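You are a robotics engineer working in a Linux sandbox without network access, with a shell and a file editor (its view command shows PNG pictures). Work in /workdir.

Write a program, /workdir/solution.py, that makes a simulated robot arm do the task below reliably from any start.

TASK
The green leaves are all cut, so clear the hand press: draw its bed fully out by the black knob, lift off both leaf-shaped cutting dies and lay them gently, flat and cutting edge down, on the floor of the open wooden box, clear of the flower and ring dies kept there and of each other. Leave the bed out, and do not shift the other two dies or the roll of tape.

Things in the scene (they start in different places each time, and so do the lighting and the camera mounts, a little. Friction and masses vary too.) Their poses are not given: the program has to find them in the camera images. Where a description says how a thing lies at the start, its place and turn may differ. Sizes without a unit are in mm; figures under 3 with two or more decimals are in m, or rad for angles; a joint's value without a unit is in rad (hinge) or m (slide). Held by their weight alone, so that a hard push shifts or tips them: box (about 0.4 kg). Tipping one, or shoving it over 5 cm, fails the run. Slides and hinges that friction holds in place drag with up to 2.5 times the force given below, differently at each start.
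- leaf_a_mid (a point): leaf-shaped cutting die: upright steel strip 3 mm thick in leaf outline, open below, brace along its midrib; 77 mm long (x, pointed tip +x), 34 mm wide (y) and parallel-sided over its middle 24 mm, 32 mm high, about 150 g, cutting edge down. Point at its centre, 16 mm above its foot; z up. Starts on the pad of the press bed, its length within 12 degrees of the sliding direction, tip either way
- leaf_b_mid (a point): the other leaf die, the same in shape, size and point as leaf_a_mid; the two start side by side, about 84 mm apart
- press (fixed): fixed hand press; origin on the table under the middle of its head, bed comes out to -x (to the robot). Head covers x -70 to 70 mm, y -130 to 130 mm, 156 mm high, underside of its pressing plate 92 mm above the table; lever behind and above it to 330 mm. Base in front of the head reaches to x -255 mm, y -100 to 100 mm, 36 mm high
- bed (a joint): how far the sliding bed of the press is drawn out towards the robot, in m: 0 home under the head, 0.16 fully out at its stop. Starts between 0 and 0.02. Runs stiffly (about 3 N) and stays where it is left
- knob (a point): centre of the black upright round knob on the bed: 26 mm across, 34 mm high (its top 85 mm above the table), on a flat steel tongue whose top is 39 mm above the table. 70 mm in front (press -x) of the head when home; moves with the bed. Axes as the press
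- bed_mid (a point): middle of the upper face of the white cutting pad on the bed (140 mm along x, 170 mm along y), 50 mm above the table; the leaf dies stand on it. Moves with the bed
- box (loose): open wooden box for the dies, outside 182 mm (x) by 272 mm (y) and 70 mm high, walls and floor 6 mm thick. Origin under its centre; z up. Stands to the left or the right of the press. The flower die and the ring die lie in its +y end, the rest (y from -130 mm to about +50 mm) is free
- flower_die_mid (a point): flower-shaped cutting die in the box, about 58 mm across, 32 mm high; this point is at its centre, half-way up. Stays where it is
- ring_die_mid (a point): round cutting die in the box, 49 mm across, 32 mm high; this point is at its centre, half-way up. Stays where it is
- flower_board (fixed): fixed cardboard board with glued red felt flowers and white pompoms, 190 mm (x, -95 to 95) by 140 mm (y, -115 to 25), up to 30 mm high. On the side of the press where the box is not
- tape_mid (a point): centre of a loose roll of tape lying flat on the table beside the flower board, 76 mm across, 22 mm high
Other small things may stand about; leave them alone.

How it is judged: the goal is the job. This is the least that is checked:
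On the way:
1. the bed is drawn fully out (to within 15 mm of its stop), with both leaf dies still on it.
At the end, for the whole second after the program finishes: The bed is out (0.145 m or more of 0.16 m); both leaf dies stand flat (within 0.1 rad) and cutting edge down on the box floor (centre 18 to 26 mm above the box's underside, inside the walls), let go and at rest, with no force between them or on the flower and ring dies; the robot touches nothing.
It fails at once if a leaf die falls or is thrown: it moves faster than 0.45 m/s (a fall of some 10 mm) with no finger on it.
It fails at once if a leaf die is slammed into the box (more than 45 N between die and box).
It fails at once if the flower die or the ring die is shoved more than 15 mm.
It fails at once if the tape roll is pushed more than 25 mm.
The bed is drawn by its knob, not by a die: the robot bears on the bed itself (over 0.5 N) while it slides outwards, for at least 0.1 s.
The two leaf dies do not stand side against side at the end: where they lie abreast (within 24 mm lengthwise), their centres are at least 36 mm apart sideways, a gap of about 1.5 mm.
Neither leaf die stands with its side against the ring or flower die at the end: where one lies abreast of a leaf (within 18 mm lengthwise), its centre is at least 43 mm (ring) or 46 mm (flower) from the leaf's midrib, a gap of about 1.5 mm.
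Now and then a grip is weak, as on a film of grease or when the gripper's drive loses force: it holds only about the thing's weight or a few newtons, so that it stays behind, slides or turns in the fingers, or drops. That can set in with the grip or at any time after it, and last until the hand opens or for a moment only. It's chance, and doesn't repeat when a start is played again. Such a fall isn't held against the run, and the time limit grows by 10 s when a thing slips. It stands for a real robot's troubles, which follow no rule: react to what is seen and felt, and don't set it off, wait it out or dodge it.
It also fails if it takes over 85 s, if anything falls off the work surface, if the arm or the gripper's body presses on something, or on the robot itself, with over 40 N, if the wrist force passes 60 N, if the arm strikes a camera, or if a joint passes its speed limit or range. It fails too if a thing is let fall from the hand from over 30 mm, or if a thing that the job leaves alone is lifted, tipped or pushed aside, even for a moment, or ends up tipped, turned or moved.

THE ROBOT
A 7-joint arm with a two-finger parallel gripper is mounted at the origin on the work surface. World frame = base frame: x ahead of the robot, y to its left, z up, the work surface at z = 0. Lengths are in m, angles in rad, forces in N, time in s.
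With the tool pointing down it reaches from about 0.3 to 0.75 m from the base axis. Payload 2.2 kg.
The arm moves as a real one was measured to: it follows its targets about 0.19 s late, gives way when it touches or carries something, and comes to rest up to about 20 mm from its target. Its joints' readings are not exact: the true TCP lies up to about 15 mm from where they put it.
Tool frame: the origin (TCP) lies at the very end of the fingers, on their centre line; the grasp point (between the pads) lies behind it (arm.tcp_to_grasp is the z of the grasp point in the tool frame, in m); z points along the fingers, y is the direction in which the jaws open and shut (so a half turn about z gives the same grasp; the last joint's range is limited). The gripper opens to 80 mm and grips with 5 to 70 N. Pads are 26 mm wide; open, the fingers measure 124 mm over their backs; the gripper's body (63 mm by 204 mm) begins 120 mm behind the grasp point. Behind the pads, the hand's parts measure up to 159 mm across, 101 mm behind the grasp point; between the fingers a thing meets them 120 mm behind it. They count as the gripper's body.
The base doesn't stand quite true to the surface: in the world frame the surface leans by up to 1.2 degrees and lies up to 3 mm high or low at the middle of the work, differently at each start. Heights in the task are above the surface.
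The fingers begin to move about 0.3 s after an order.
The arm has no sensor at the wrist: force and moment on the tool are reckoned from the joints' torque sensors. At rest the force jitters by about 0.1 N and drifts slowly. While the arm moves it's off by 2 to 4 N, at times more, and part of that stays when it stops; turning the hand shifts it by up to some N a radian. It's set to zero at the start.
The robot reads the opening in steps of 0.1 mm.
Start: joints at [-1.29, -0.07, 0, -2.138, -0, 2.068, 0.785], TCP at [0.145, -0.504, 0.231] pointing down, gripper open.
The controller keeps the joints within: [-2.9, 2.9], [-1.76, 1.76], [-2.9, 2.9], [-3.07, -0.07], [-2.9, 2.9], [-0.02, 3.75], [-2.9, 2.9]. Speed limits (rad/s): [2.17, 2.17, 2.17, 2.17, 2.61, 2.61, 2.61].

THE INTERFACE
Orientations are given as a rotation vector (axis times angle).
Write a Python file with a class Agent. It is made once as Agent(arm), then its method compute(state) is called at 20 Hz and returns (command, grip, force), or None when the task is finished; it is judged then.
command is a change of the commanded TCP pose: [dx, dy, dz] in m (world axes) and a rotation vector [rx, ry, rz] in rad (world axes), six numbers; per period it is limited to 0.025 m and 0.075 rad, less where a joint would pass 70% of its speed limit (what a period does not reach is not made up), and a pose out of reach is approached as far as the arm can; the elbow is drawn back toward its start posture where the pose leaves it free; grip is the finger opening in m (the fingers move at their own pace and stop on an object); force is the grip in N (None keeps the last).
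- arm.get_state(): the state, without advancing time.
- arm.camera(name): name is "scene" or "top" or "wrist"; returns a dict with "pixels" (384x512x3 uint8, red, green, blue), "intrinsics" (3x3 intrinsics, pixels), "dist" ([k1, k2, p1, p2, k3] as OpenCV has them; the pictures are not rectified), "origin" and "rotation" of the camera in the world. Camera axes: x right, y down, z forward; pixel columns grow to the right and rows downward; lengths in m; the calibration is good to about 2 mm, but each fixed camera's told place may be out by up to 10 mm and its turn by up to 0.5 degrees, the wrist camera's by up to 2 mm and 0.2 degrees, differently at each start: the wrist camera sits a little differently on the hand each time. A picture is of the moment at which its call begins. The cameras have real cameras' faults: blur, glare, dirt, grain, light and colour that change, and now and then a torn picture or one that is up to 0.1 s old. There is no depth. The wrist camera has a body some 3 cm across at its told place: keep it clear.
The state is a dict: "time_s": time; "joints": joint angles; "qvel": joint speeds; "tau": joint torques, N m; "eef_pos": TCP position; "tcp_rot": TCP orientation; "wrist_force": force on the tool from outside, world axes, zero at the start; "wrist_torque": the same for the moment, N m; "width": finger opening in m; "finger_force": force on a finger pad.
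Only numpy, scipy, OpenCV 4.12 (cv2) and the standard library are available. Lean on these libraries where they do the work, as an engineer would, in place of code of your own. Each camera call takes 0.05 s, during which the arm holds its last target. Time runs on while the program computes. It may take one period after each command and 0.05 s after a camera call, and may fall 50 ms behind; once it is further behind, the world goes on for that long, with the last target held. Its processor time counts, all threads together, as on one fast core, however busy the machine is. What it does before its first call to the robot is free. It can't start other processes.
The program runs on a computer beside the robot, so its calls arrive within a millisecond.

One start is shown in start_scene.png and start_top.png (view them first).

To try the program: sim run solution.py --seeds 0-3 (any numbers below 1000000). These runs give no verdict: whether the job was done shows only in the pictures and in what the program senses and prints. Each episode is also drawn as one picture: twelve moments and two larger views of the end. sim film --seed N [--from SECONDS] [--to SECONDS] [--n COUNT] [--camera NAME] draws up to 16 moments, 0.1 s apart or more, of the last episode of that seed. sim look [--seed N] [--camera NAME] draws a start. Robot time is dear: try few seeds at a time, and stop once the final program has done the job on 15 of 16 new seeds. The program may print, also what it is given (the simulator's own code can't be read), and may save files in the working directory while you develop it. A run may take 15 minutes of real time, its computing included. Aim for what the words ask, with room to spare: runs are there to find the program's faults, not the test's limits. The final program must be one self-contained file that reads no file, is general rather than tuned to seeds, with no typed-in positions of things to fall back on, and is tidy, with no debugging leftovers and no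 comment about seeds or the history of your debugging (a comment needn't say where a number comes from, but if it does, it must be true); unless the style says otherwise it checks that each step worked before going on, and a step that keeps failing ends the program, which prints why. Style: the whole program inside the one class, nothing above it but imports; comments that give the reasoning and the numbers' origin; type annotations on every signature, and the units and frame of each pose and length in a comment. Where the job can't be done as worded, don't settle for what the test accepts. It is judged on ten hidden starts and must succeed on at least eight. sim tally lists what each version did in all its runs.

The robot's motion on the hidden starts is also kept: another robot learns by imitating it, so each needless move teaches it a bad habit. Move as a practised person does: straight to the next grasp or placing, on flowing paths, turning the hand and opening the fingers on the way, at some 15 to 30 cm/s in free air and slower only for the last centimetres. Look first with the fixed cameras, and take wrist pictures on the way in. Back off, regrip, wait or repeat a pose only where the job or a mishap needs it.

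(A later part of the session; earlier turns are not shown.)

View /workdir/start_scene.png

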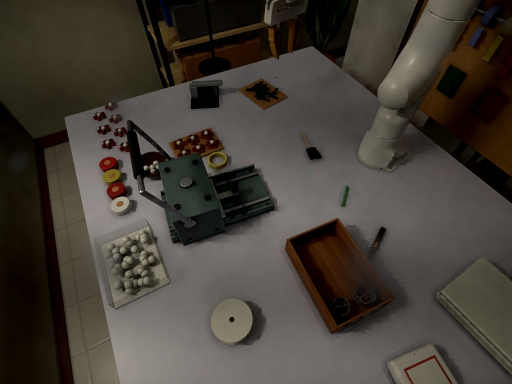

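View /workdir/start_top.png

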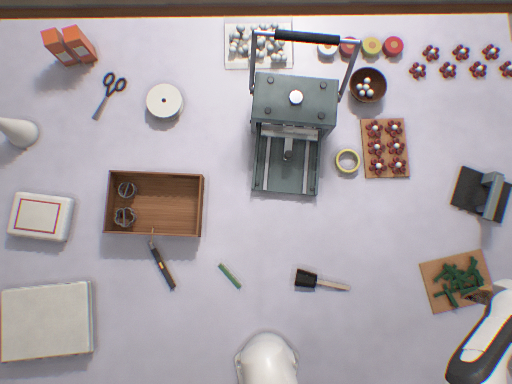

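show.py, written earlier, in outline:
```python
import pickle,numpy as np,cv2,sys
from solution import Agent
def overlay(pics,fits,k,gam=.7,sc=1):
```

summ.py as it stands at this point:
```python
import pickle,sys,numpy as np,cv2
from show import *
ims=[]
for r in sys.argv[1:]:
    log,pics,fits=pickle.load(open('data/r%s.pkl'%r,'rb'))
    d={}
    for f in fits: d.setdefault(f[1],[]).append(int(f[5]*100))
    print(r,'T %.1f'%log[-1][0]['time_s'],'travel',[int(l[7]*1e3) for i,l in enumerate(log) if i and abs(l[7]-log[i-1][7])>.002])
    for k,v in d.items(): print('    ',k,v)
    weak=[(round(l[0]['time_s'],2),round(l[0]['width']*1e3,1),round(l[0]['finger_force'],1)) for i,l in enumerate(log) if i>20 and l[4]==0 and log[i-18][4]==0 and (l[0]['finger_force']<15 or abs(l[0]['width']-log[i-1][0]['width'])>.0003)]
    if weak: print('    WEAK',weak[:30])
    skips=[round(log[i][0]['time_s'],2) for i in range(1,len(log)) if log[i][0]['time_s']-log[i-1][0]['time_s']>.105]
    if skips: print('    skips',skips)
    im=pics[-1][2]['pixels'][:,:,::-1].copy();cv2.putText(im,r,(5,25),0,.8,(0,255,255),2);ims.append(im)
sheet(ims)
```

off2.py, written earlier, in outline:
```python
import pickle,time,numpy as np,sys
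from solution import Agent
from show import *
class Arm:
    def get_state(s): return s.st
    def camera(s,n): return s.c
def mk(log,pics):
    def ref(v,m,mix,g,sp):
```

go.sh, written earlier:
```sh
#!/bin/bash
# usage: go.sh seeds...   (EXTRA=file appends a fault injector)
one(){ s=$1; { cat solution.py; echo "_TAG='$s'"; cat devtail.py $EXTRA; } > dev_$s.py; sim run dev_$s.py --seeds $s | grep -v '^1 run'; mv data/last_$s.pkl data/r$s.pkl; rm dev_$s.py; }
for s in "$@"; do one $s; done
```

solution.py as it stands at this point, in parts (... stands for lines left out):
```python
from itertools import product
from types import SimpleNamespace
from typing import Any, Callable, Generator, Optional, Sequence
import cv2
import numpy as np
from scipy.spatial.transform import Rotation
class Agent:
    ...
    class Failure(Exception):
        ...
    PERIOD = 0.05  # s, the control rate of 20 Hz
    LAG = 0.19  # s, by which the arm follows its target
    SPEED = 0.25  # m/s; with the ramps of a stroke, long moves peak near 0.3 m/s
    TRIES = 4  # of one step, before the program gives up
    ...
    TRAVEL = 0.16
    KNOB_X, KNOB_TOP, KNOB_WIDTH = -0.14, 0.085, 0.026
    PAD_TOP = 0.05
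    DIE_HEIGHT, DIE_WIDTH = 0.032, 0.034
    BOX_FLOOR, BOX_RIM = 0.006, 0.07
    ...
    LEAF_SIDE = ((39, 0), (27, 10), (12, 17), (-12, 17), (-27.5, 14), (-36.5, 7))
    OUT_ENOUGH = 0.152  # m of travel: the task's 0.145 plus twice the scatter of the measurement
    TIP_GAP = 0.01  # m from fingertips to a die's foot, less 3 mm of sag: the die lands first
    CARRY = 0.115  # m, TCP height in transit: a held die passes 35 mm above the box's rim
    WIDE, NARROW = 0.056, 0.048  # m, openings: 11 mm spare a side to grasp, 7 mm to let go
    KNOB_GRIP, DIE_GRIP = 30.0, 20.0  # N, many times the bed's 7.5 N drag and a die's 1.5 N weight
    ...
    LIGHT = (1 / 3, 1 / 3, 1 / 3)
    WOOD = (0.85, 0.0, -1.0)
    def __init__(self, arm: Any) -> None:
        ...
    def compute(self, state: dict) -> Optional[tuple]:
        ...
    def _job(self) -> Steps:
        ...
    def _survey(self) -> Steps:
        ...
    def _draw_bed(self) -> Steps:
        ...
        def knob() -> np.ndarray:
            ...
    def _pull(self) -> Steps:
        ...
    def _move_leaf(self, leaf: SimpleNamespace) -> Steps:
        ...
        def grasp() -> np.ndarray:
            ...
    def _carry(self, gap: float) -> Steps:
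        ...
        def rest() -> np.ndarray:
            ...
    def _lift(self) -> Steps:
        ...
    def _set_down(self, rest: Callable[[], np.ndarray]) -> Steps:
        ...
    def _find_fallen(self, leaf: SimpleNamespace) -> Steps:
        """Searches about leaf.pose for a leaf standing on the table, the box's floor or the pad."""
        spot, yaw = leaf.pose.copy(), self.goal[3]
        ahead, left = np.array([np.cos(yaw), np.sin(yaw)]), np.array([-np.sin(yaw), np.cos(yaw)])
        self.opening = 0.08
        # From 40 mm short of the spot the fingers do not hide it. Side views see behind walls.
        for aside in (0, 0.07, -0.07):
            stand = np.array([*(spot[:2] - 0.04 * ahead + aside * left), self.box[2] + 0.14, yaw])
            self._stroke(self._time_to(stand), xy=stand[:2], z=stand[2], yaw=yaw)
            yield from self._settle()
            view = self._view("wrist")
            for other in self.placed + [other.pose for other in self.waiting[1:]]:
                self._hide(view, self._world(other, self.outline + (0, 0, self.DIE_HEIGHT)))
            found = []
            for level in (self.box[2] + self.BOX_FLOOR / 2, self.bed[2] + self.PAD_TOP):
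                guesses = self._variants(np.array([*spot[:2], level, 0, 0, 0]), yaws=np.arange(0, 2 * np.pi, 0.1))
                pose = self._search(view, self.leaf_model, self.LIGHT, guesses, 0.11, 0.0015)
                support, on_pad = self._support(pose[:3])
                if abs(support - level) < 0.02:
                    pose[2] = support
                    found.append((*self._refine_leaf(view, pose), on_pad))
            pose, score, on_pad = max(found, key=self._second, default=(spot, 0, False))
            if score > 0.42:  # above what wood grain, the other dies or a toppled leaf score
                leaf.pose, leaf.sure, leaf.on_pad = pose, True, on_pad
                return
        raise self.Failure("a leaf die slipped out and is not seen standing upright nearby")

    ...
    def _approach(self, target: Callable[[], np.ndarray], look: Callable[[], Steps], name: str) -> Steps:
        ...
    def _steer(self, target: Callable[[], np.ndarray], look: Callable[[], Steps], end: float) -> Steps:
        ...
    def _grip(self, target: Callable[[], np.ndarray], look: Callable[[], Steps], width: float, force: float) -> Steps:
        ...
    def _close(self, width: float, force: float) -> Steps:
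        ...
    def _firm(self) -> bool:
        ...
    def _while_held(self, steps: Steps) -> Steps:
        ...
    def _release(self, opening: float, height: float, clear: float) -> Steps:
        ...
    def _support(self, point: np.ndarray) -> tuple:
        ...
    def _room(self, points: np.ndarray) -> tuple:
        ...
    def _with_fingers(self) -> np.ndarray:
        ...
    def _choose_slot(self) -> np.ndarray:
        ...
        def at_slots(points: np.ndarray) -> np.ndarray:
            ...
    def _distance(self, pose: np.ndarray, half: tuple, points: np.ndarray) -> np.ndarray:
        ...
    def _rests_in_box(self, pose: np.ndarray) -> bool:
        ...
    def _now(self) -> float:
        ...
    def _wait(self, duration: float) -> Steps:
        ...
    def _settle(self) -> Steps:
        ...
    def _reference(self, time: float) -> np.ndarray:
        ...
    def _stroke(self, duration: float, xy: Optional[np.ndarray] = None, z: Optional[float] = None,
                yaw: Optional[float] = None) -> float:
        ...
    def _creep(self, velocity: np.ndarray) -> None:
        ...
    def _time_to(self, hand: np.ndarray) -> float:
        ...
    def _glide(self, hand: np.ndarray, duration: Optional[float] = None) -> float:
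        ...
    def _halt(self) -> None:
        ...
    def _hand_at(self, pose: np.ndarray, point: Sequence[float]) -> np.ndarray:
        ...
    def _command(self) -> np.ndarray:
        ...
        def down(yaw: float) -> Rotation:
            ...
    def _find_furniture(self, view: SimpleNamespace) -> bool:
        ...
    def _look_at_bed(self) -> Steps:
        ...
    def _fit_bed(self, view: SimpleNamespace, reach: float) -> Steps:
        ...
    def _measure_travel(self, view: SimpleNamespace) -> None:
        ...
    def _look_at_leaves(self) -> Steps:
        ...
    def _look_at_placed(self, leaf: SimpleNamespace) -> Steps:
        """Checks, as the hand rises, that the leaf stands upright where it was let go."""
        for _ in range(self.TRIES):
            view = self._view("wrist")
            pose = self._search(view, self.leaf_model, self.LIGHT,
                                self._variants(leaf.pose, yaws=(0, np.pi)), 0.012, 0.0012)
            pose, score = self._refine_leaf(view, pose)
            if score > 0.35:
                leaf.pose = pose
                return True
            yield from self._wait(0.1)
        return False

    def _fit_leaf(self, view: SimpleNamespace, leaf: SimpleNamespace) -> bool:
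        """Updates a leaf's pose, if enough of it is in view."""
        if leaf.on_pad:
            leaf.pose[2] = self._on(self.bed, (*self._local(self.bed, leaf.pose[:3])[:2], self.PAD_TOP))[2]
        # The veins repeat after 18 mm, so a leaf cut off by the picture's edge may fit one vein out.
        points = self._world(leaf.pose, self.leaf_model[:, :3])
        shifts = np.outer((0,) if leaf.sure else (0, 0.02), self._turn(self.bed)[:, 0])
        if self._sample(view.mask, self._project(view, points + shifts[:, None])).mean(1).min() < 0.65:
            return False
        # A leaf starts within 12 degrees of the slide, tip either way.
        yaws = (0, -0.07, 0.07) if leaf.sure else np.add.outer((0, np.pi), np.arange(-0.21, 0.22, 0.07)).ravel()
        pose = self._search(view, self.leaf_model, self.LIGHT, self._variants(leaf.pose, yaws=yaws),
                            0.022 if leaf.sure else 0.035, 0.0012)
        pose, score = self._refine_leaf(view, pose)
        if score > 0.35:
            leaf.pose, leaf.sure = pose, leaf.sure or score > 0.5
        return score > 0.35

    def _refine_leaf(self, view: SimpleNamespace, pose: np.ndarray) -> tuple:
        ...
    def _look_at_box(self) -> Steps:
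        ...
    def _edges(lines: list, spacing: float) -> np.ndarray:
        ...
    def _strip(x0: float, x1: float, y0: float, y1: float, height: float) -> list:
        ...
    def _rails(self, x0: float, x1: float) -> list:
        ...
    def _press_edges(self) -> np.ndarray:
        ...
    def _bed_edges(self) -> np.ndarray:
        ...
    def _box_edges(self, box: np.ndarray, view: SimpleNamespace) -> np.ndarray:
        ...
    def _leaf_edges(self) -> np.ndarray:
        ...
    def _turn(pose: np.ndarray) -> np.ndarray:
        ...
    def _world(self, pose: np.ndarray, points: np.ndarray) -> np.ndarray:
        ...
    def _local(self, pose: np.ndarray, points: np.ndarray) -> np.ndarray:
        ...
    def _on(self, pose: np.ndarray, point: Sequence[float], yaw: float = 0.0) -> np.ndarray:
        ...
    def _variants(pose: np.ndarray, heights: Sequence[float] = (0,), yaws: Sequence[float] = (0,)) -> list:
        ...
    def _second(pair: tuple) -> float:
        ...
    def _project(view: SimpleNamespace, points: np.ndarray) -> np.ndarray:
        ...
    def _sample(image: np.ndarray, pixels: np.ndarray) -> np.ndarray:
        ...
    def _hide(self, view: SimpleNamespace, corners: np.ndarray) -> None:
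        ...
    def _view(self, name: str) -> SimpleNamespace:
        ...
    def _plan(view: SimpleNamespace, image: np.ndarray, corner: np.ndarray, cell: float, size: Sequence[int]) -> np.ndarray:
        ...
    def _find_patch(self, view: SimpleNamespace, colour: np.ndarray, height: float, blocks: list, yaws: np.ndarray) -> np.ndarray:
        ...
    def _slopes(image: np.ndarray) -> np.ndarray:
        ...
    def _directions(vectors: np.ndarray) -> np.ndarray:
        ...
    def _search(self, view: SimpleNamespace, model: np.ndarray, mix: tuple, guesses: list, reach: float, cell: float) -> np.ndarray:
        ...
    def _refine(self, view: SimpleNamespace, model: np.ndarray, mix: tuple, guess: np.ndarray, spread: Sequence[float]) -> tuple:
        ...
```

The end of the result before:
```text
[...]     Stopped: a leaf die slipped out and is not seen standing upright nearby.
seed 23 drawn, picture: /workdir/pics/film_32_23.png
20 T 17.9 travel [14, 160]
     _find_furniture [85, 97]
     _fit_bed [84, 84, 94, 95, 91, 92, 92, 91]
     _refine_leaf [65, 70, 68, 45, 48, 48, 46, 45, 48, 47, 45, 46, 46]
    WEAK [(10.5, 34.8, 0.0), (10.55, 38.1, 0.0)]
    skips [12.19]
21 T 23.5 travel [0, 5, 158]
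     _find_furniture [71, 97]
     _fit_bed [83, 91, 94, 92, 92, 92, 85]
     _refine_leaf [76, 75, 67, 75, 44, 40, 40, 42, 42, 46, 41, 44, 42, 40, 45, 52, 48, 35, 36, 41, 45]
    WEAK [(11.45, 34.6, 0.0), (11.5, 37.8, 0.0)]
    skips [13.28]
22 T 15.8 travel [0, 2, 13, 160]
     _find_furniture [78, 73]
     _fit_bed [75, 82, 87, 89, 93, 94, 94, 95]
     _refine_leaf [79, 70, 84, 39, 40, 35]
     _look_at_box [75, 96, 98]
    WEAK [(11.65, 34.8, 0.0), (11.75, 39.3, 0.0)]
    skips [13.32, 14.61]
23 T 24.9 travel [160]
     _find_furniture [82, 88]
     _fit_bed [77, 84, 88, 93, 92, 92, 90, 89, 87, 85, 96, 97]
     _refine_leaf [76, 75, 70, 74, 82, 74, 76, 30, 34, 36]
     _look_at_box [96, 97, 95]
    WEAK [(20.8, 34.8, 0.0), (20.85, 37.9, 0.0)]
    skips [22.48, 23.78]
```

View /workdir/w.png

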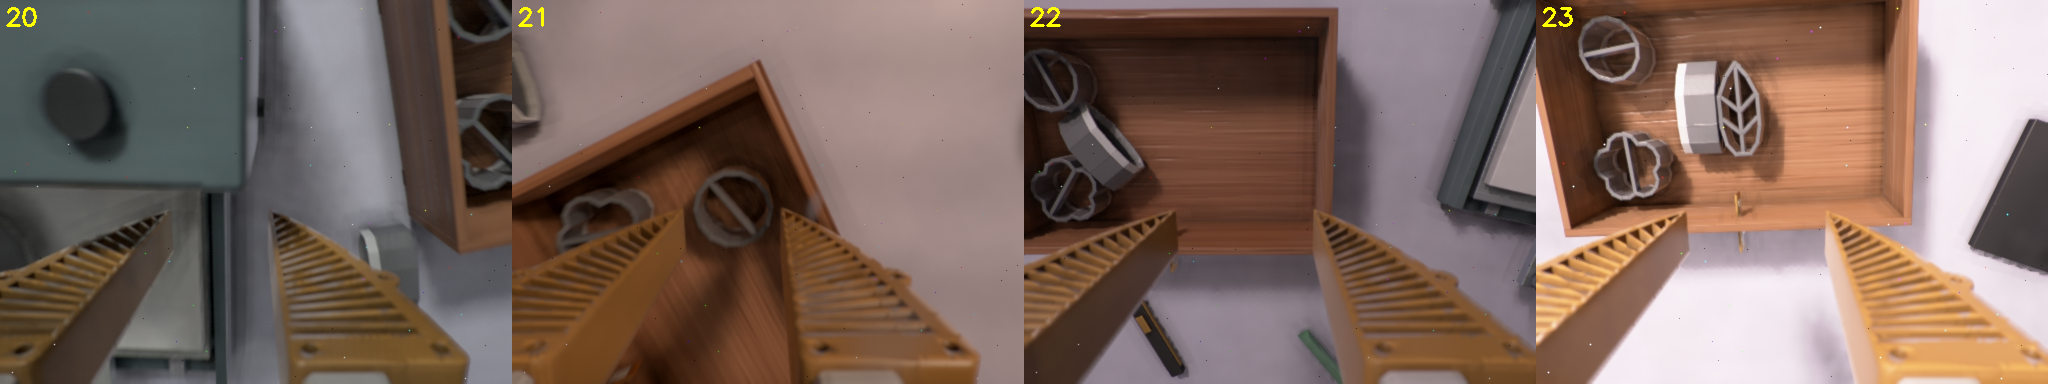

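```bash
cd /workdir; sim film --seed 22 --from 11.5 --to 12.3 --n 8 --camera wrist; sim film --seed 21 --from 11.3 --to 13 --n 12 --camera wrist; ls -t pics | head -3; python3 - <<'E'
from show import *
ims=[]
for r in (20,21,22,23):
    log,pics,fits=pickle.load(open('data/r%s.pkl'%r,'rb'))
    t=[l[0]['time_s'] for l in log if 'fallen' in l[5]][0]
    ks=[k for k in range(len(pics)) if pics[k][1]['time_s']>t][:1]
    ims+=[overlay(pics,fits,k,sc=2) for k in ks]
sheet(ims,2)
E
```

View /workdir/w.png

```text
picture: /workdir/pics/part_0_22.png
picture: /workdir/pics/part_1_21.png
part_1_21.png
part_0_22.png
film_32_23.png
```

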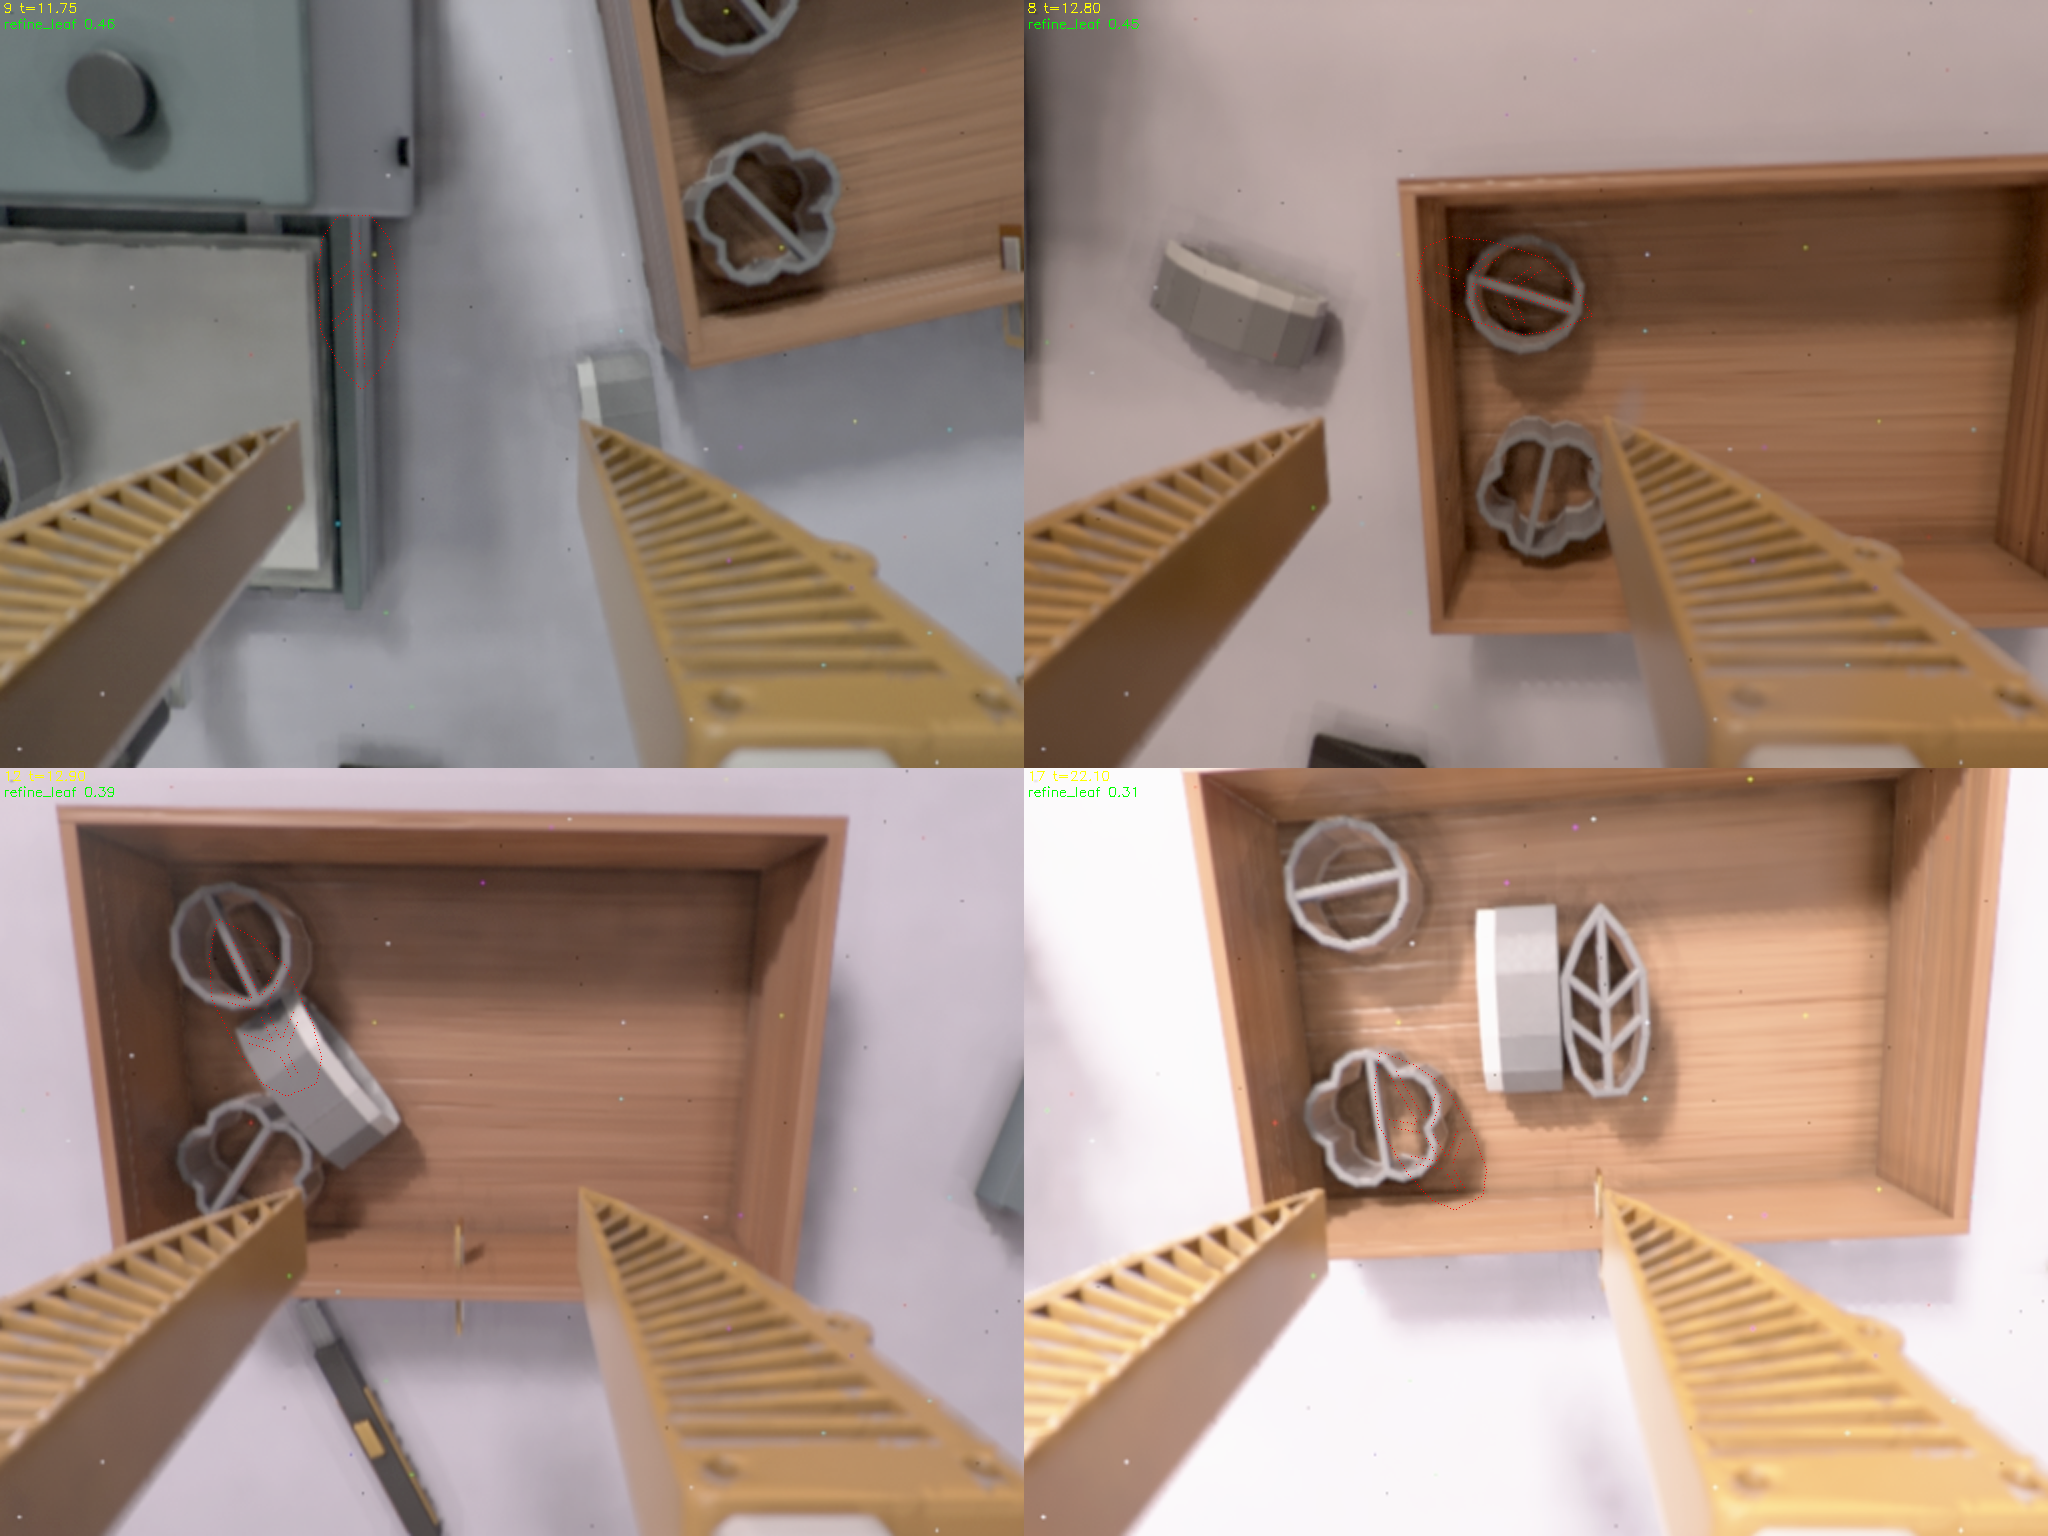

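```bash
cd /workdir; python3 - <<'E'
s=open('solution.py').read()
def rep(a,b):
    global s
    assert a in s,a
    s=s.replace(a,b)
rep("if score > 0.42:  # above what wood grain, the other dies or a toppled leaf score","if score > 0.58:  # the ring die or an edge of the press can score 0.5")
rep("""            if score > 0.35:
                leaf.pose = pose
""","""            if score > 0.55:
                leaf.pose = pose
""")
open('solution.py','w').write(s)
E
cat > inj2.py <<'E'
_Dev = Agent
class Agent(_Dev):
    # experiment: no early regrip; squeeze harder when the pad force fades
    def _lift(s):
        low,high=s.goal[2],max(s.box[2],s.bed[2])+s.CARRY
        s._stroke(0.4+(high-low)/0.2,z=high)
        while s._reference(s._now())[2]<high-.025: yield
        s.anchored=False
    def _while_held(s,steps):
        for _ in steps:
            yield
            if s.force==s.DIE_GRIP and s.state['finger_force']<.8*s.force and s.state['width']>.03:
                print('EXP weak',round(s.state['time_s'],2),s.state['eef_pos'].round(3),s.state['finger_force']);s.force=60.
            if s.state['width']<.027: print('EXP lost',round(s.state['time_s'],2),s.state['eef_pos'].round(3));return False
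        return True
E
echo 30 31 32 33 34 35 36 37 38 39 40 41 | EXTRA=inj2.py xargs -n1 -P4 ./go.sh | grep -v drawn; python3 summ.py 30 31 32 33 34 35 36 37 38 39 40 41
```

View /workdir/w.png

```text
seed 32: ran (23.7 s)
  peaks (forces smoothed over 0.04 s; joint_speed as a share of its limit): {'wrist_N': 15.54, 'joint_speed': 0.33}
  printed:
    Done: the bed is out and both leaf dies stand in the box.
seed 30: ran (24.4 s)
  peaks (forces smoothed over 0.04 s; joint_speed as a share of its limit): {'wrist_N': 16.29, 'joint_speed': 0.31}
  printed:
    Done: the bed is out and both leaf dies stand in the box.
seed 31: ran (24.8 s)
  peaks (forces smoothed over 0.04 s; joint_speed as a share of its limit): {'wrist_N': 14.99, 'joint_speed': 0.34}
  printed:
    Done: the bed is out and both leaf dies stand in the box.
seed 33: ran (27.2 s, 0.45 s of it while the program computed)
  peaks (forces smoothed over 0.04 s; joint_speed as a share of its limit): {'wrist_N': 13.0, 'joint_speed': 0.32}
  printed:
    EXP weak 16.55 [ 0.559 -0.101  0.067] 7.47173480282072
    EXP lost 16.9 [ 0.562 -0.101  0.088]
    The leaf die is not where it should be; looking for it.
    Done: the bed is out and both leaf dies stand in the box.
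seed 36: ran (24.0 s)
  peaks (forces smoothed over 0.04 s; joint_speed as a share of its limit): {'wrist_N': 13.64, 'joint_speed': 0.29}
  printed:
    Done: the bed is out and both leaf dies stand in the box.
seed 34: ran (24.5 s)
  peaks (forces smoothed over 0.04 s; joint_speed as a share of its limit): {'wrist_N': 12.89, 'joint_speed': 0.3}
  printed:
    Done: the bed is out and both leaf dies stand in the box.
seed 35: ran (23.56 s, 0.06 s of it while the program computed)
  peaks (forces smoothed over 0.04 s; joint_speed as a share of its limit): {'wrist_N': 15.53, 'joint_speed': 0.39}
  printed:
    Done: the bed is out and both leaf dies stand in the box.
seed 37: ran (24.1 s)
  peaks (forces smoothed over 0.04 s; joint_speed as a share of its limit): {'wrist_N': 16.18, 'joint_speed': 0.31}
  printed:
    Done: the bed is out and both leaf dies stand in the box.
seed 40: ran (23.4 s)
  peaks (forces smoothed over 0.04 s; joint_speed as a share of its limit): {'wrist_N': 10.78, 'joint_speed': 0.34}
  printed:
    Done: the bed is out and both leaf dies stand in the box.
seed 39: ran (24.0 s)
  peaks (forces smoothed over 0.04 s; joint_speed as a share of its limit): {'wrist_N': 16.96, 'joint_speed': 0.31}
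  printed:
    Done: the bed is out and both leaf dies stand in the box.
seed 38: ran (28.03 s, 0.38 s of it while the program computed)
  peaks (forces smoothed over 0.04 s; joint_speed as a share of its limit): {'wrist_N': 17.19, 'joint_speed': 0.28}
  printed:
    EXP weak 17.2 [ 0.514 -0.142  0.063] 9.195933843948296
    EXP lost 17.65 [ 0.516 -0.14   0.096]
    The leaf die is not where it should be; looking for it.
    Done: the bed is out and both leaf dies stand in the box.
seed 41: ran (23.55 s)
  peaks (forces smoothed over 0.04 s; joint_speed as a share of its limit): {'wrist_N': 14.88, 'joint_speed': 0.29}
  printed:
    Done: the bed is out and both leaf dies stand in the box.
30 T 22.9 travel [0, 158]
     _find_furniture [84, 97]
     _fit_bed [82, 92, 92, 92, 90, 91, 91, 89, 82, 89, 98, 98]
     _refine_leaf [81, 62, 77, 79, 75, 41, 71, 72, 87]
     _look_at_box [96, 97, 97, 95, 98, 88]
31 T 23.4 travel [21, 160]
     _find_furniture [83, 96]
     _fit_bed [81, 89, 93, 90, 92, 92, 92, 95, 92, 79, 88, 86]
     _refine_leaf [68, 56, 58, 61, 67, 95, 55, 68, 66, 95]
     _look_at_box [80, 96, 96, 43, 64, 81]
32 T 22.2 travel [6, 11, 160]
     _find_furniture [75, 97]
     _fit_bed [86, 91, 94, 95, 89, 90, 87, 73, 91, 87, 88]
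     _refine_leaf [65, 59, 76, 90, 52, 59, 69, 90]
     _look_at_box [90, 94, 96, 43, 72, 71]
33 T 25.8 travel [0, 152, 160]
     _find_furniture [75, 98]
     _fit_bed [68, 80, 85, 92, 90, 91, 91, 95, 93, 87, 87, 84, 84, 84, 81]
     _refine_leaf [67, 72, 62, 69, 94, 45, 47, 71, 78, 79, 79, 74, 74, 89]
     _look_at_box [81, 98, 96, 43, 67, 85]
    WEAK [(16.65, 33.3, 6.0), (16.7, 33.2, 6.0), (16.75, 33.0, 6.0), (16.8, 32.5, 6.0), (16.85, 31.7, 6.0)]
    skips [19.1]
34 T 23.1 travel [160]
     _find_furniture [84, 96]
     _fit_bed [87, 92, 94, 95, 93, 94, 92, 76, 86, 90, 92, 93]
     _refine_leaf [68, 81, 67, 71, 94, 55, 79, 86, 95]
     _look_at_box [97, 98, 98, 97, 96, 89]
35 T 22.1 travel [157, 160]
     _find_furniture [75, 84]
     _fit_bed [89, 94, 95, 92, 92, 91, 92, 85, 92, 91, 92]
     _refine_leaf [61, 57, 66, 78, 93, 44, 66, 73, 93]
     _look_at_box [76, 91, 96, 38, 65, 84]
    skips [0.16]
36 T 22.6 travel [19, 22, 160]
     _find_furniture [77, 98]
     _fit_bed [80, 92, 96, 92, 92, 90, 90, 61, 78, 69, 90]
     _refine_leaf [61, 66, 70, 69, 92, 57, 65, 94]
     _look_at_box [83, 97, 98, 97, 98, 77]
37 T 22.6 travel [160]
     _find_furniture [76, 96]
     _fit_bed [82, 85, 87, 92, 90, 92, 94, 96, 88, 94, 95, 92]
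     _refine_leaf [70, 59, 67, 81, 92, 47, 69, 77, 95]
     _look_at_box [71, 96, 98, 44, 71, 87]
38 T 26.6 travel [160]
     _find_furniture [69, 98]
     _fit_bed [88, 94, 94, 91, 91, 95, 98, 90, 91, 91, 92, 88, 89, 89, 92]
     _refine_leaf [62, 61, 61, 69, 80, 51, 71, 74, 73, 72, 71, 70, 74, 82]
     _look_at_box [80, 95, 97, 33, 75, 86]
    WEAK [(17.3, 33.4, 7.9), (17.35, 33.4, 7.8), (17.4, 33.3, 7.8), (17.45, 33.2, 7.8), (17.5, 32.9, 7.8), (17.55, 32.0, 7.8), (17.6, 27.2, 0.3)]
    skips [19.78]
39 T 22.6 travel [22, 16, 160]
     _find_furniture [74, 97]
     _fit_bed [76, 91, 93, 94, 87, 89, 89, 98, 93, 81, 62, 68]
     _refine_leaf [66, 67, 67, 73, 91, 52, 71, 76, 91]
     _look_at_box [84, 97, 98, 51, 74, 83]
40 T 21.9 travel [0, 2, 5, 8, 160]
     _find_furniture [76, 73]
     _fit_bed [67, 79, 81, 86, 91, 94, 94, 98, 91, 82, 57]
     _refine_leaf [77, 82, 74, 80, 94, 46, 62, 66, 91]
     _look_at_box [74, 93, 95, 98, 46, 57, 87]
41 T 22.1 travel [0, 5, 160]
     _find_furniture [76, 95]
     _fit_bed [80, 91, 90, 94, 92, 93, 94, 93, 92, 88, 86, 91]
     _refine_leaf [65, 75, 60, 72, 92, 41, 72, 77, 92]
     _look_at_box [80, 98, 98, 54, 61, 89]
```

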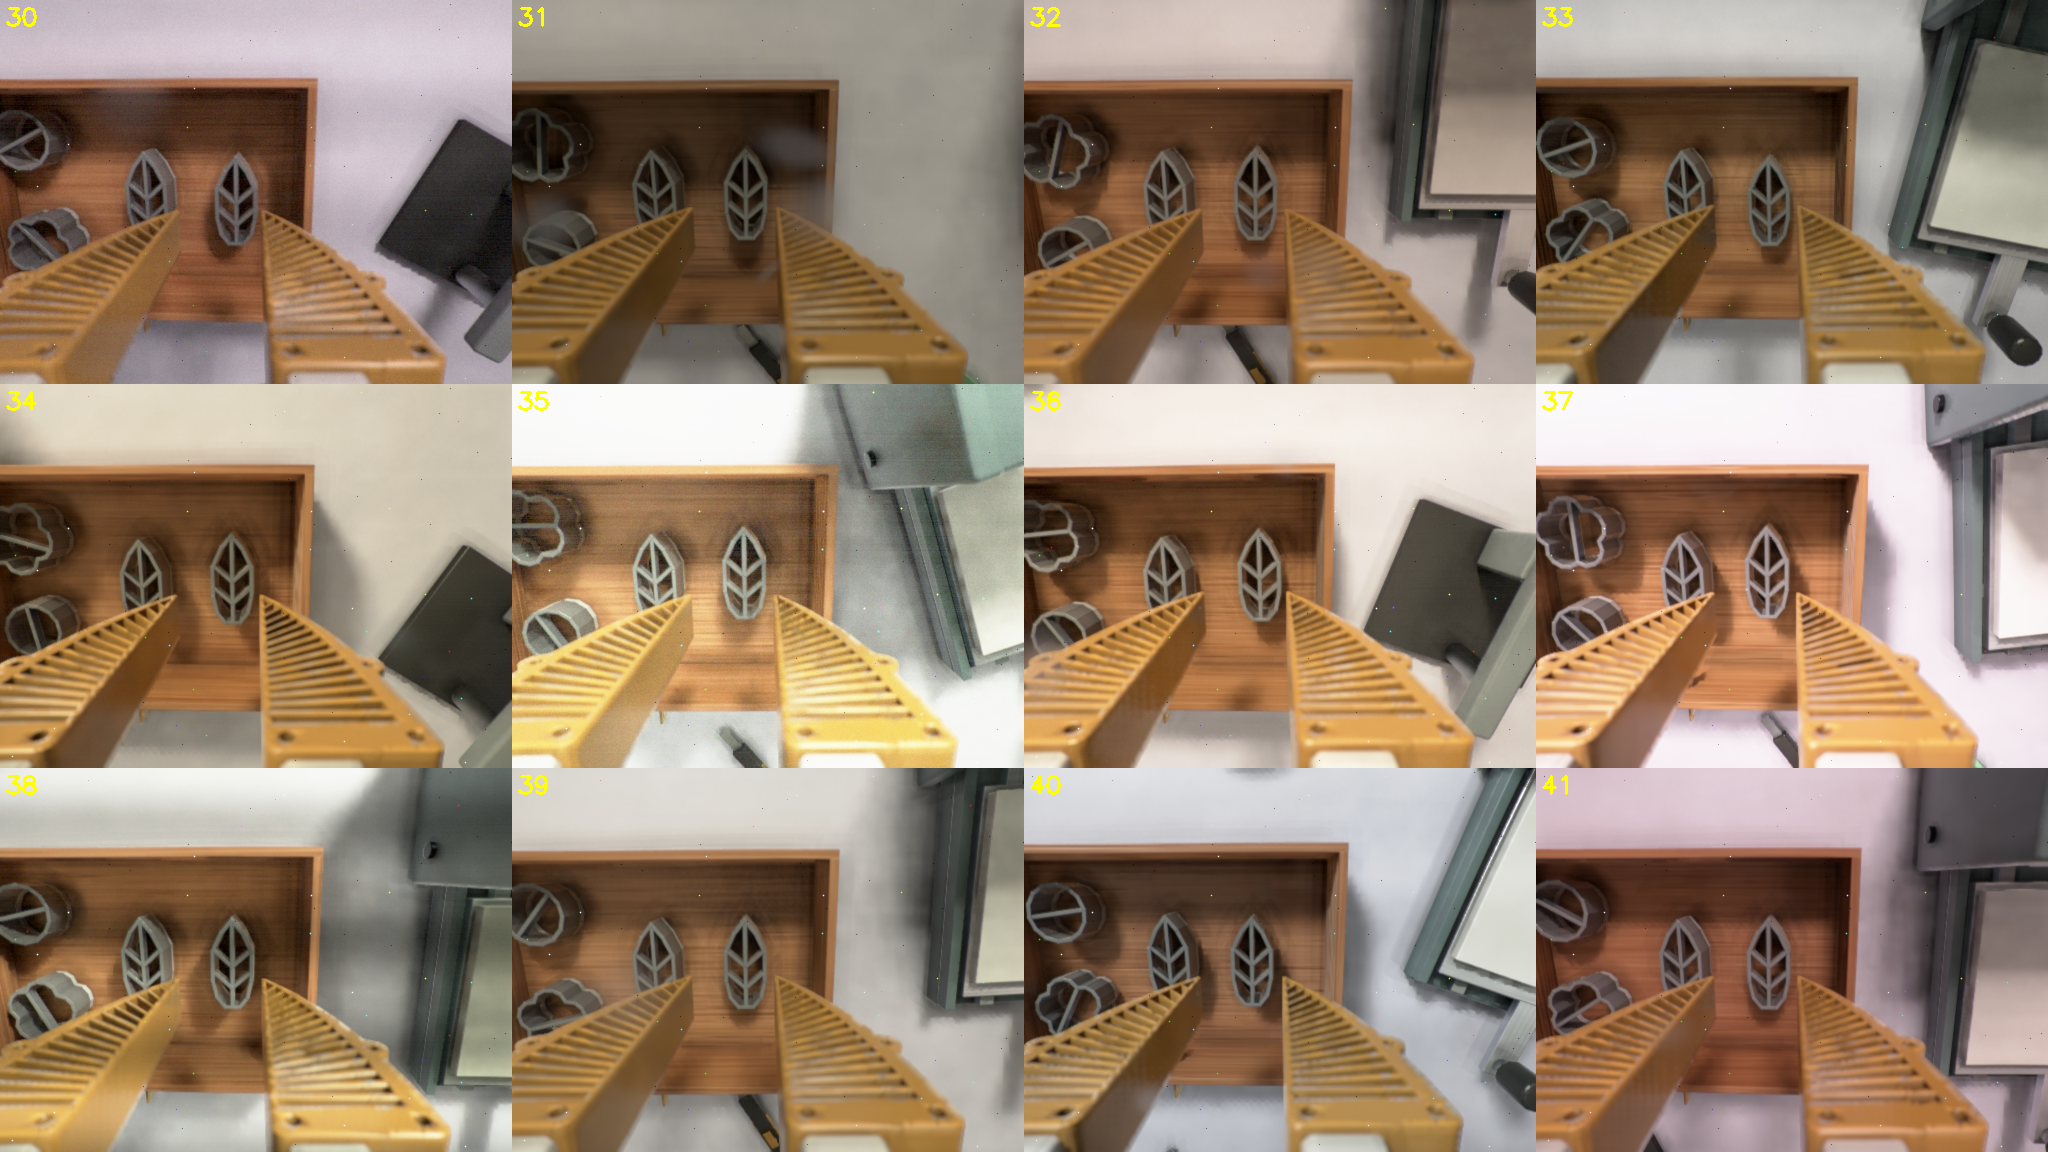

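```bash
cd /workdir; cat > off4.py <<'E'
from off2 import *
rows=[];ims=[]
for r in [10,11,12,13,20,21,22,23]+list(range(30,42)):
    log,pics,fits=pickle.load(open('data/r%s.pkl'%r,'rb'))
    a,arm=mk(log,pics)
    fb=[f for f in fits if f[1]=='_fit_bed'];o=[]
    pre=[f for f in fb if f[6]<.1];post=[f for f in fb if f[6]>.1]
    for f in pre+post[:3]:
        arm.st=pics[f[0]][1];arm.c=pics[f[0]][2];v=a._view('wrist');v.mask=f[7];a.bed=f[4];a.travel=f[6]+1e-6;a._measure_travel(v);o.append('-' if a.travel==f[6]+1e-6 else round(a.travel*1e3))
    d=np.linalg.norm(pre[-1][4][:2]-post[1][4][:2])
    f=post[0];arm.st=pics[f[0]][1];arm.c=pics[f[0]][2];v=a._view('wrist');a.bed=f[4]
    tr=np.arange(.13,.19,.001);ys=np.arange(-.11,.11,.001)
    px=a._project(v,a._world(a.bed,np.array([[(t-.255,y,.028) for y in ys] for t in tr])))
    # note: travel t puts the base front at t-0.255
    im=cv2.resize(a._sample(np.exp(v.logs)-10,px)[::-1,::-1,::-1],None,fx=2.3,fy=2.3);im=(255*(im/255).clip(0)**.6).astype('u1').copy();im[int(29.5*2.3),::6]=(0,0,255);cv2.putText(im,str(r),(2,15),0,.5,(0,255,0));rows.append(im)
    print(r,o,'implied start',round(160-d*1e3),'bedz',np.array([f[4][2] for f in post])*1e3)
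    ims+=[overlay(pics,fits,f[0]) for f in fb if f[5]<.63]
sheet(rows,4,'z.png');sheet(ims[:8])
E
python3 off4.py
```

View /workdir/z.png

View /workdir/w.png

```text
10 ['-', '-', 9, 10, 160, 160, 160] implied start 4 bedz [5.4 5.  4.  3.8 3.6 3.7 4.1 4.6]
11 ['-', '-', 25, 26, 160, 160, 160] implied start 19 bedz [-0.3  0.   0.4 -0.6 -0.2  0.9 -1.5 -2.3]
12 ['-', 17, 18, 20, 160, 160, 160] implied start 13 bedz [5.  4.9 4.5 3.2 1.5 2.2 4.  5. ]
13 ['-', 0, '-', 160, 160, 160] implied start 5 bedz [5.9 5.4 4.1 3.7 5.9 5.3 4.9 5.1]
20 ['-', '-', 15, '-', 160, 160, 160] implied start 9 bedz [5.5 5.7 5.1 4.5]
21 [0, 2, 6, 160, 160, 160] implied start 8 bedz [7.  6.7 5.6 5.4]
22 [0, 3, '-', 14, 160, 160, 160] implied start 7 bedz [3.6 3.8 4.2 3.2]
23 ['-', '-', '-', '-', 160, 160, 160] implied start 0 bedz [8.6 8.8 8.5 7.1 6.6 5.6 6.8 7.9]
30 ['-', '-', 1, '-', 160, 160, 160] implied start 3 bedz [3.7 3.6 3.  2.8 3.2 1.9 2.9 3.2]
31 ['-', 22, '-', 160, 160, 160] implied start 18 bedz [3.6 4.1 4.7 4.4 3.5 2.6 1.1 2.5 2.3]
32 ['-', 7, '-', 12, 160, 160, 160] implied start 12 bedz [7.7 7.9 7.9 7.6 5.6 6.4 5.5]
33 ['-', 0, '-', '-', 160, 160, 160] implied start 7 bedz [ 4.4  4.4  4.4  4.  10.4  8.8  8.7  7.8  8.1  8.3  8.6]
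34 ['-', '-', '-', '-', 160, 160, 160] implied start 1 bedz [2.3 2.1 1.6 1.  1.  0.1 1.  1.9]
35 ['-', '-', '-', 160, 160, 160] implied start 13 bedz [3.9 4.  3.8 3.6 4.1 2.9 2.7 1.9]
36 ['-', 20, 23, 160, 160, 160] implied start 18 bedz [7.1 6.9 5.4 5.2 4.6 5.4 5.5 5.7]
37 ['-', '-', '-', '-', 160, 160, 160] implied start 10 bedz [ 2.   2.4  2.5  1.6 -0.  -1.2 -0.4 -0.2]
38 ['-', '-', '-', 160, 160, 160] implied start 10 bedz [ 5.8  6.3  7.5  6.6  7.  10.   5.6  4.5  5.4  5.5  5.7  5.5]
39 ['-', '-', 23, 17, 160, 160, 160] implied start 17 bedz [5.9 6.4 6.4 5.5 3.  4.6 5.  4.6]
40 [0, 3, 6, 9, 160, 160, 160] implied start 2 bedz [ 5.1  5.4  5.7  4.9 10.4  9.9 11.3]
41 ['-', 0, '-', 6, 160, 160, 160] implied start 5 bedz [ 8.7  9.1 10.3  9.7  7.9  7.4  7.9  8.1]
```

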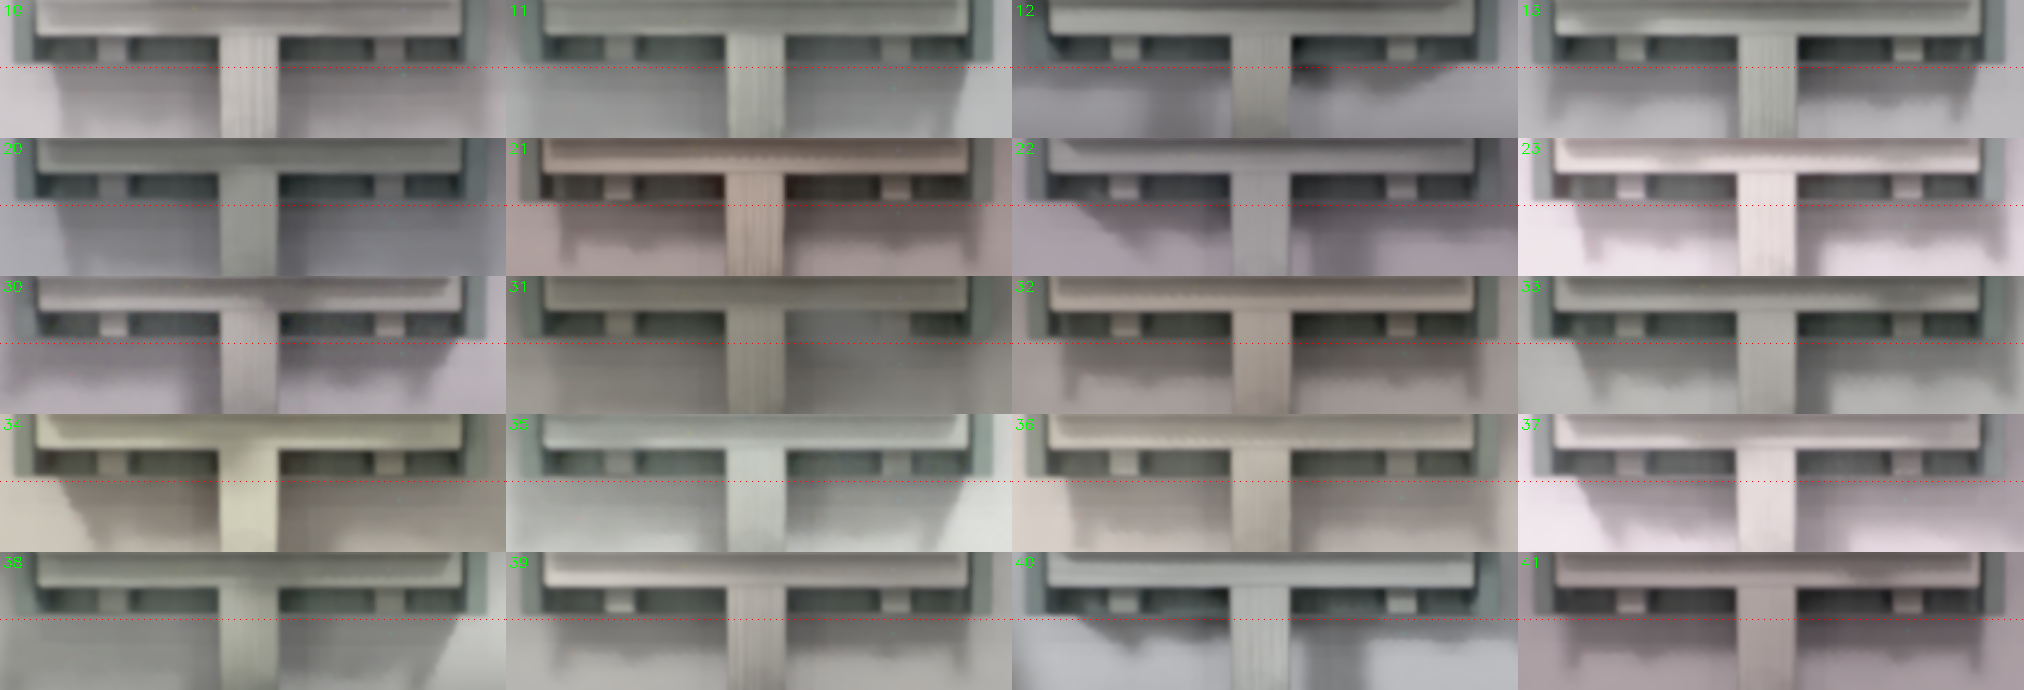

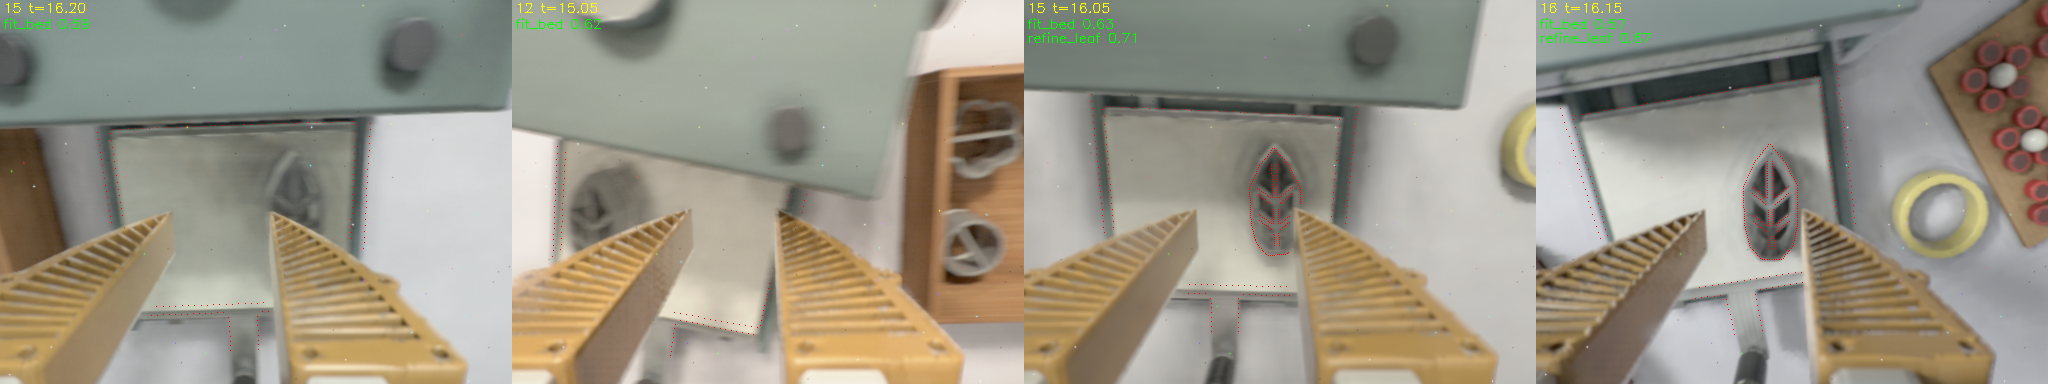

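```bash
cd /workdir; python3 - <<'E'
from show import *
for r in [10,11,12,13,20,21,22,23]+list(range(30,42)):
    log,pics,fits=pickle.load(open('data/r%s.pkl'%r,'rb'))
    fb=[f for f in fits if f[1]=='_fit_bed']
    pre=[f for f in fb if f[6]<.1];post=[f for f in fb if f[6]>.1]
    cl=[l[0] for i,l in enumerate(log) if i and 'close' in log[i-1][5] and 'close' not in l[5]]
    k=A._world(pre[-1][4],np.array([-.14,0,0]));e=A._local(np.r_[k,pre[-1][4][3:]],cl[0]['eef_pos'])
    es=[]
    for c in cl[1:3]:
        f=[f for f in fits if f[1]=='_refine_leaf' and pics[f[0]][1]['time_s']<c['time_s'] and np.linalg.norm(f[4][:2]-c['eef_pos'][:2])<.03][-1]
        es.append(A._local(f[4],c['eef_pos'])*1e3)
    print(r,np.array([f[4][2] for f in pre])*1e3,'post',np.array([post[0][4][2],np.median([f[4][2] for f in post[1:4]])])*1e3,'knob err',e*1e3,'die',*es)
E
```

```text
10 [-5.   1.4  3.1  3.8] post [5.4 4. ] knob err [ 4.7  0.1 52.6] die [2.9 0.3 4.3] [ 2.7 -0.1  5.2]
11 [-12.5  -4.7  -1.4  -0.6] post [-0.3  0. ] knob err [ 1.4  3.7 54.8] die [3.1 1.6 4.7] [-3.6 -0.1  5.4]
12 [-0.7  2.7  4.3  4.9] post [5.  4.5] knob err [ 2.9  2.2 53.5] die [ 2.8 -0.4  4.6] [3.6 1.2 4.9]
13 [-0.1  1.2  3.7] post [5.9 4.1] knob err [ 5.1  3.  53.2] die [3.6 0.1 4.3] [3.7 0.9 5.3]
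20 [-7.4 -2.4  4.8  6.3] post [5.5 5.1] knob err [ 1.8  2.8 54.7] die [ 3.1 -1.   6.5]
21 [-2.7  2.3  4.6] post [7.  5.6] knob err [ 5.5  2.2 53.3] die [4.7 0.2 7.2] [-0.6  6.4 22.1]
22 [-11.8  -1.    1.7   2.8] post [3.6 3.8] knob err [ 2.5  2.9 54. ] die [2.4 0.  7. ]
23 [-2.8  4.7  6.8  8.6] post [8.6 8.5] knob err [ 2.8  2.6 53.4] die [ 2.8 -0.2  6.5] [-2.6 -1.4  7.6]
30 [-1.5  1.3  3.7  4.1] post [3.7 3. ] knob err [ 4.2  1.9 52.7] die [ 2.3 -1.   6.6] [3.8 0.7 6.7]
31 [-7.7  1.6  4.1] post [3.6 4.4] knob err [ 2.4  4.4 54.1] die [2.5 0.5 6.7] [ 1.9 -1.1  6.9]
32 [5.3 6.2 7.2 7.5] post [7.7 7.9] knob err [ 3.5  1.3 52.9] die [3.4 0.4 7. ] [ 0.9 -0.2  7.2]
33 [-12.3  -0.5   1.8   2.7] post [4.4 4.4] knob err [ 3.9  2.1 53. ] die [4.6 0.4 7.2] [ 1.8 -0.1  7.3]
34 [-10.5  -2.5  -0.1   1. ] post [2.3 1.6] knob err [ 2.3  1.8 54.2] die [ 2.2 -1.2  6.6] [-2.6 -0.2  7.7]
35 [-0.9  1.   2.8] post [3.9 3.8] knob err [ 2.7  2.2 53.9] die [ 2.2 -0.7  6.6] [-3.2  0.3  7.6]
36 [-6.8  1.8  4.7] post [7.1 5.4] knob err [ 2.   3.2 54.3] die [ 2.4 -0.7  6.7] [-2.9 -0.4  7.7]
37 [-9.9 -3.1 -0.1  1. ] post [2.  2.4] knob err [ 2.1  2.7 54.2] die [2.6 1.2 6.5] [-3.6  0.2  7.4]
38 [-2.2  3.3  6.4] post [5.8 6.6] knob err [ 3.   3.3 53.5] die [ 3.7 -0.3  6.5] [ 1.8 -0.4  7.4]
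39 [0.5 4.9 5.6 6.3] post [5.9 6.4] knob err [ 2.8  2.3 53.7] die [3.5 1.1 6.2] [ 1.2 -0.3  7.6]
40 [-6.3 -1.5  1.   3.8] post [5.1 5.4] knob err [ 4.4  0.6 52.6] die [3.9 1.7 7.1] [-0.9 -0.9  6.7]
41 [-1.6  6.1  8.1  8.7] post [8.7 9.7] knob err [ 4.   3.1 53. ] die [ 4.4 -0.7  6.9] [ 2.2 -1.4  7.1]
```

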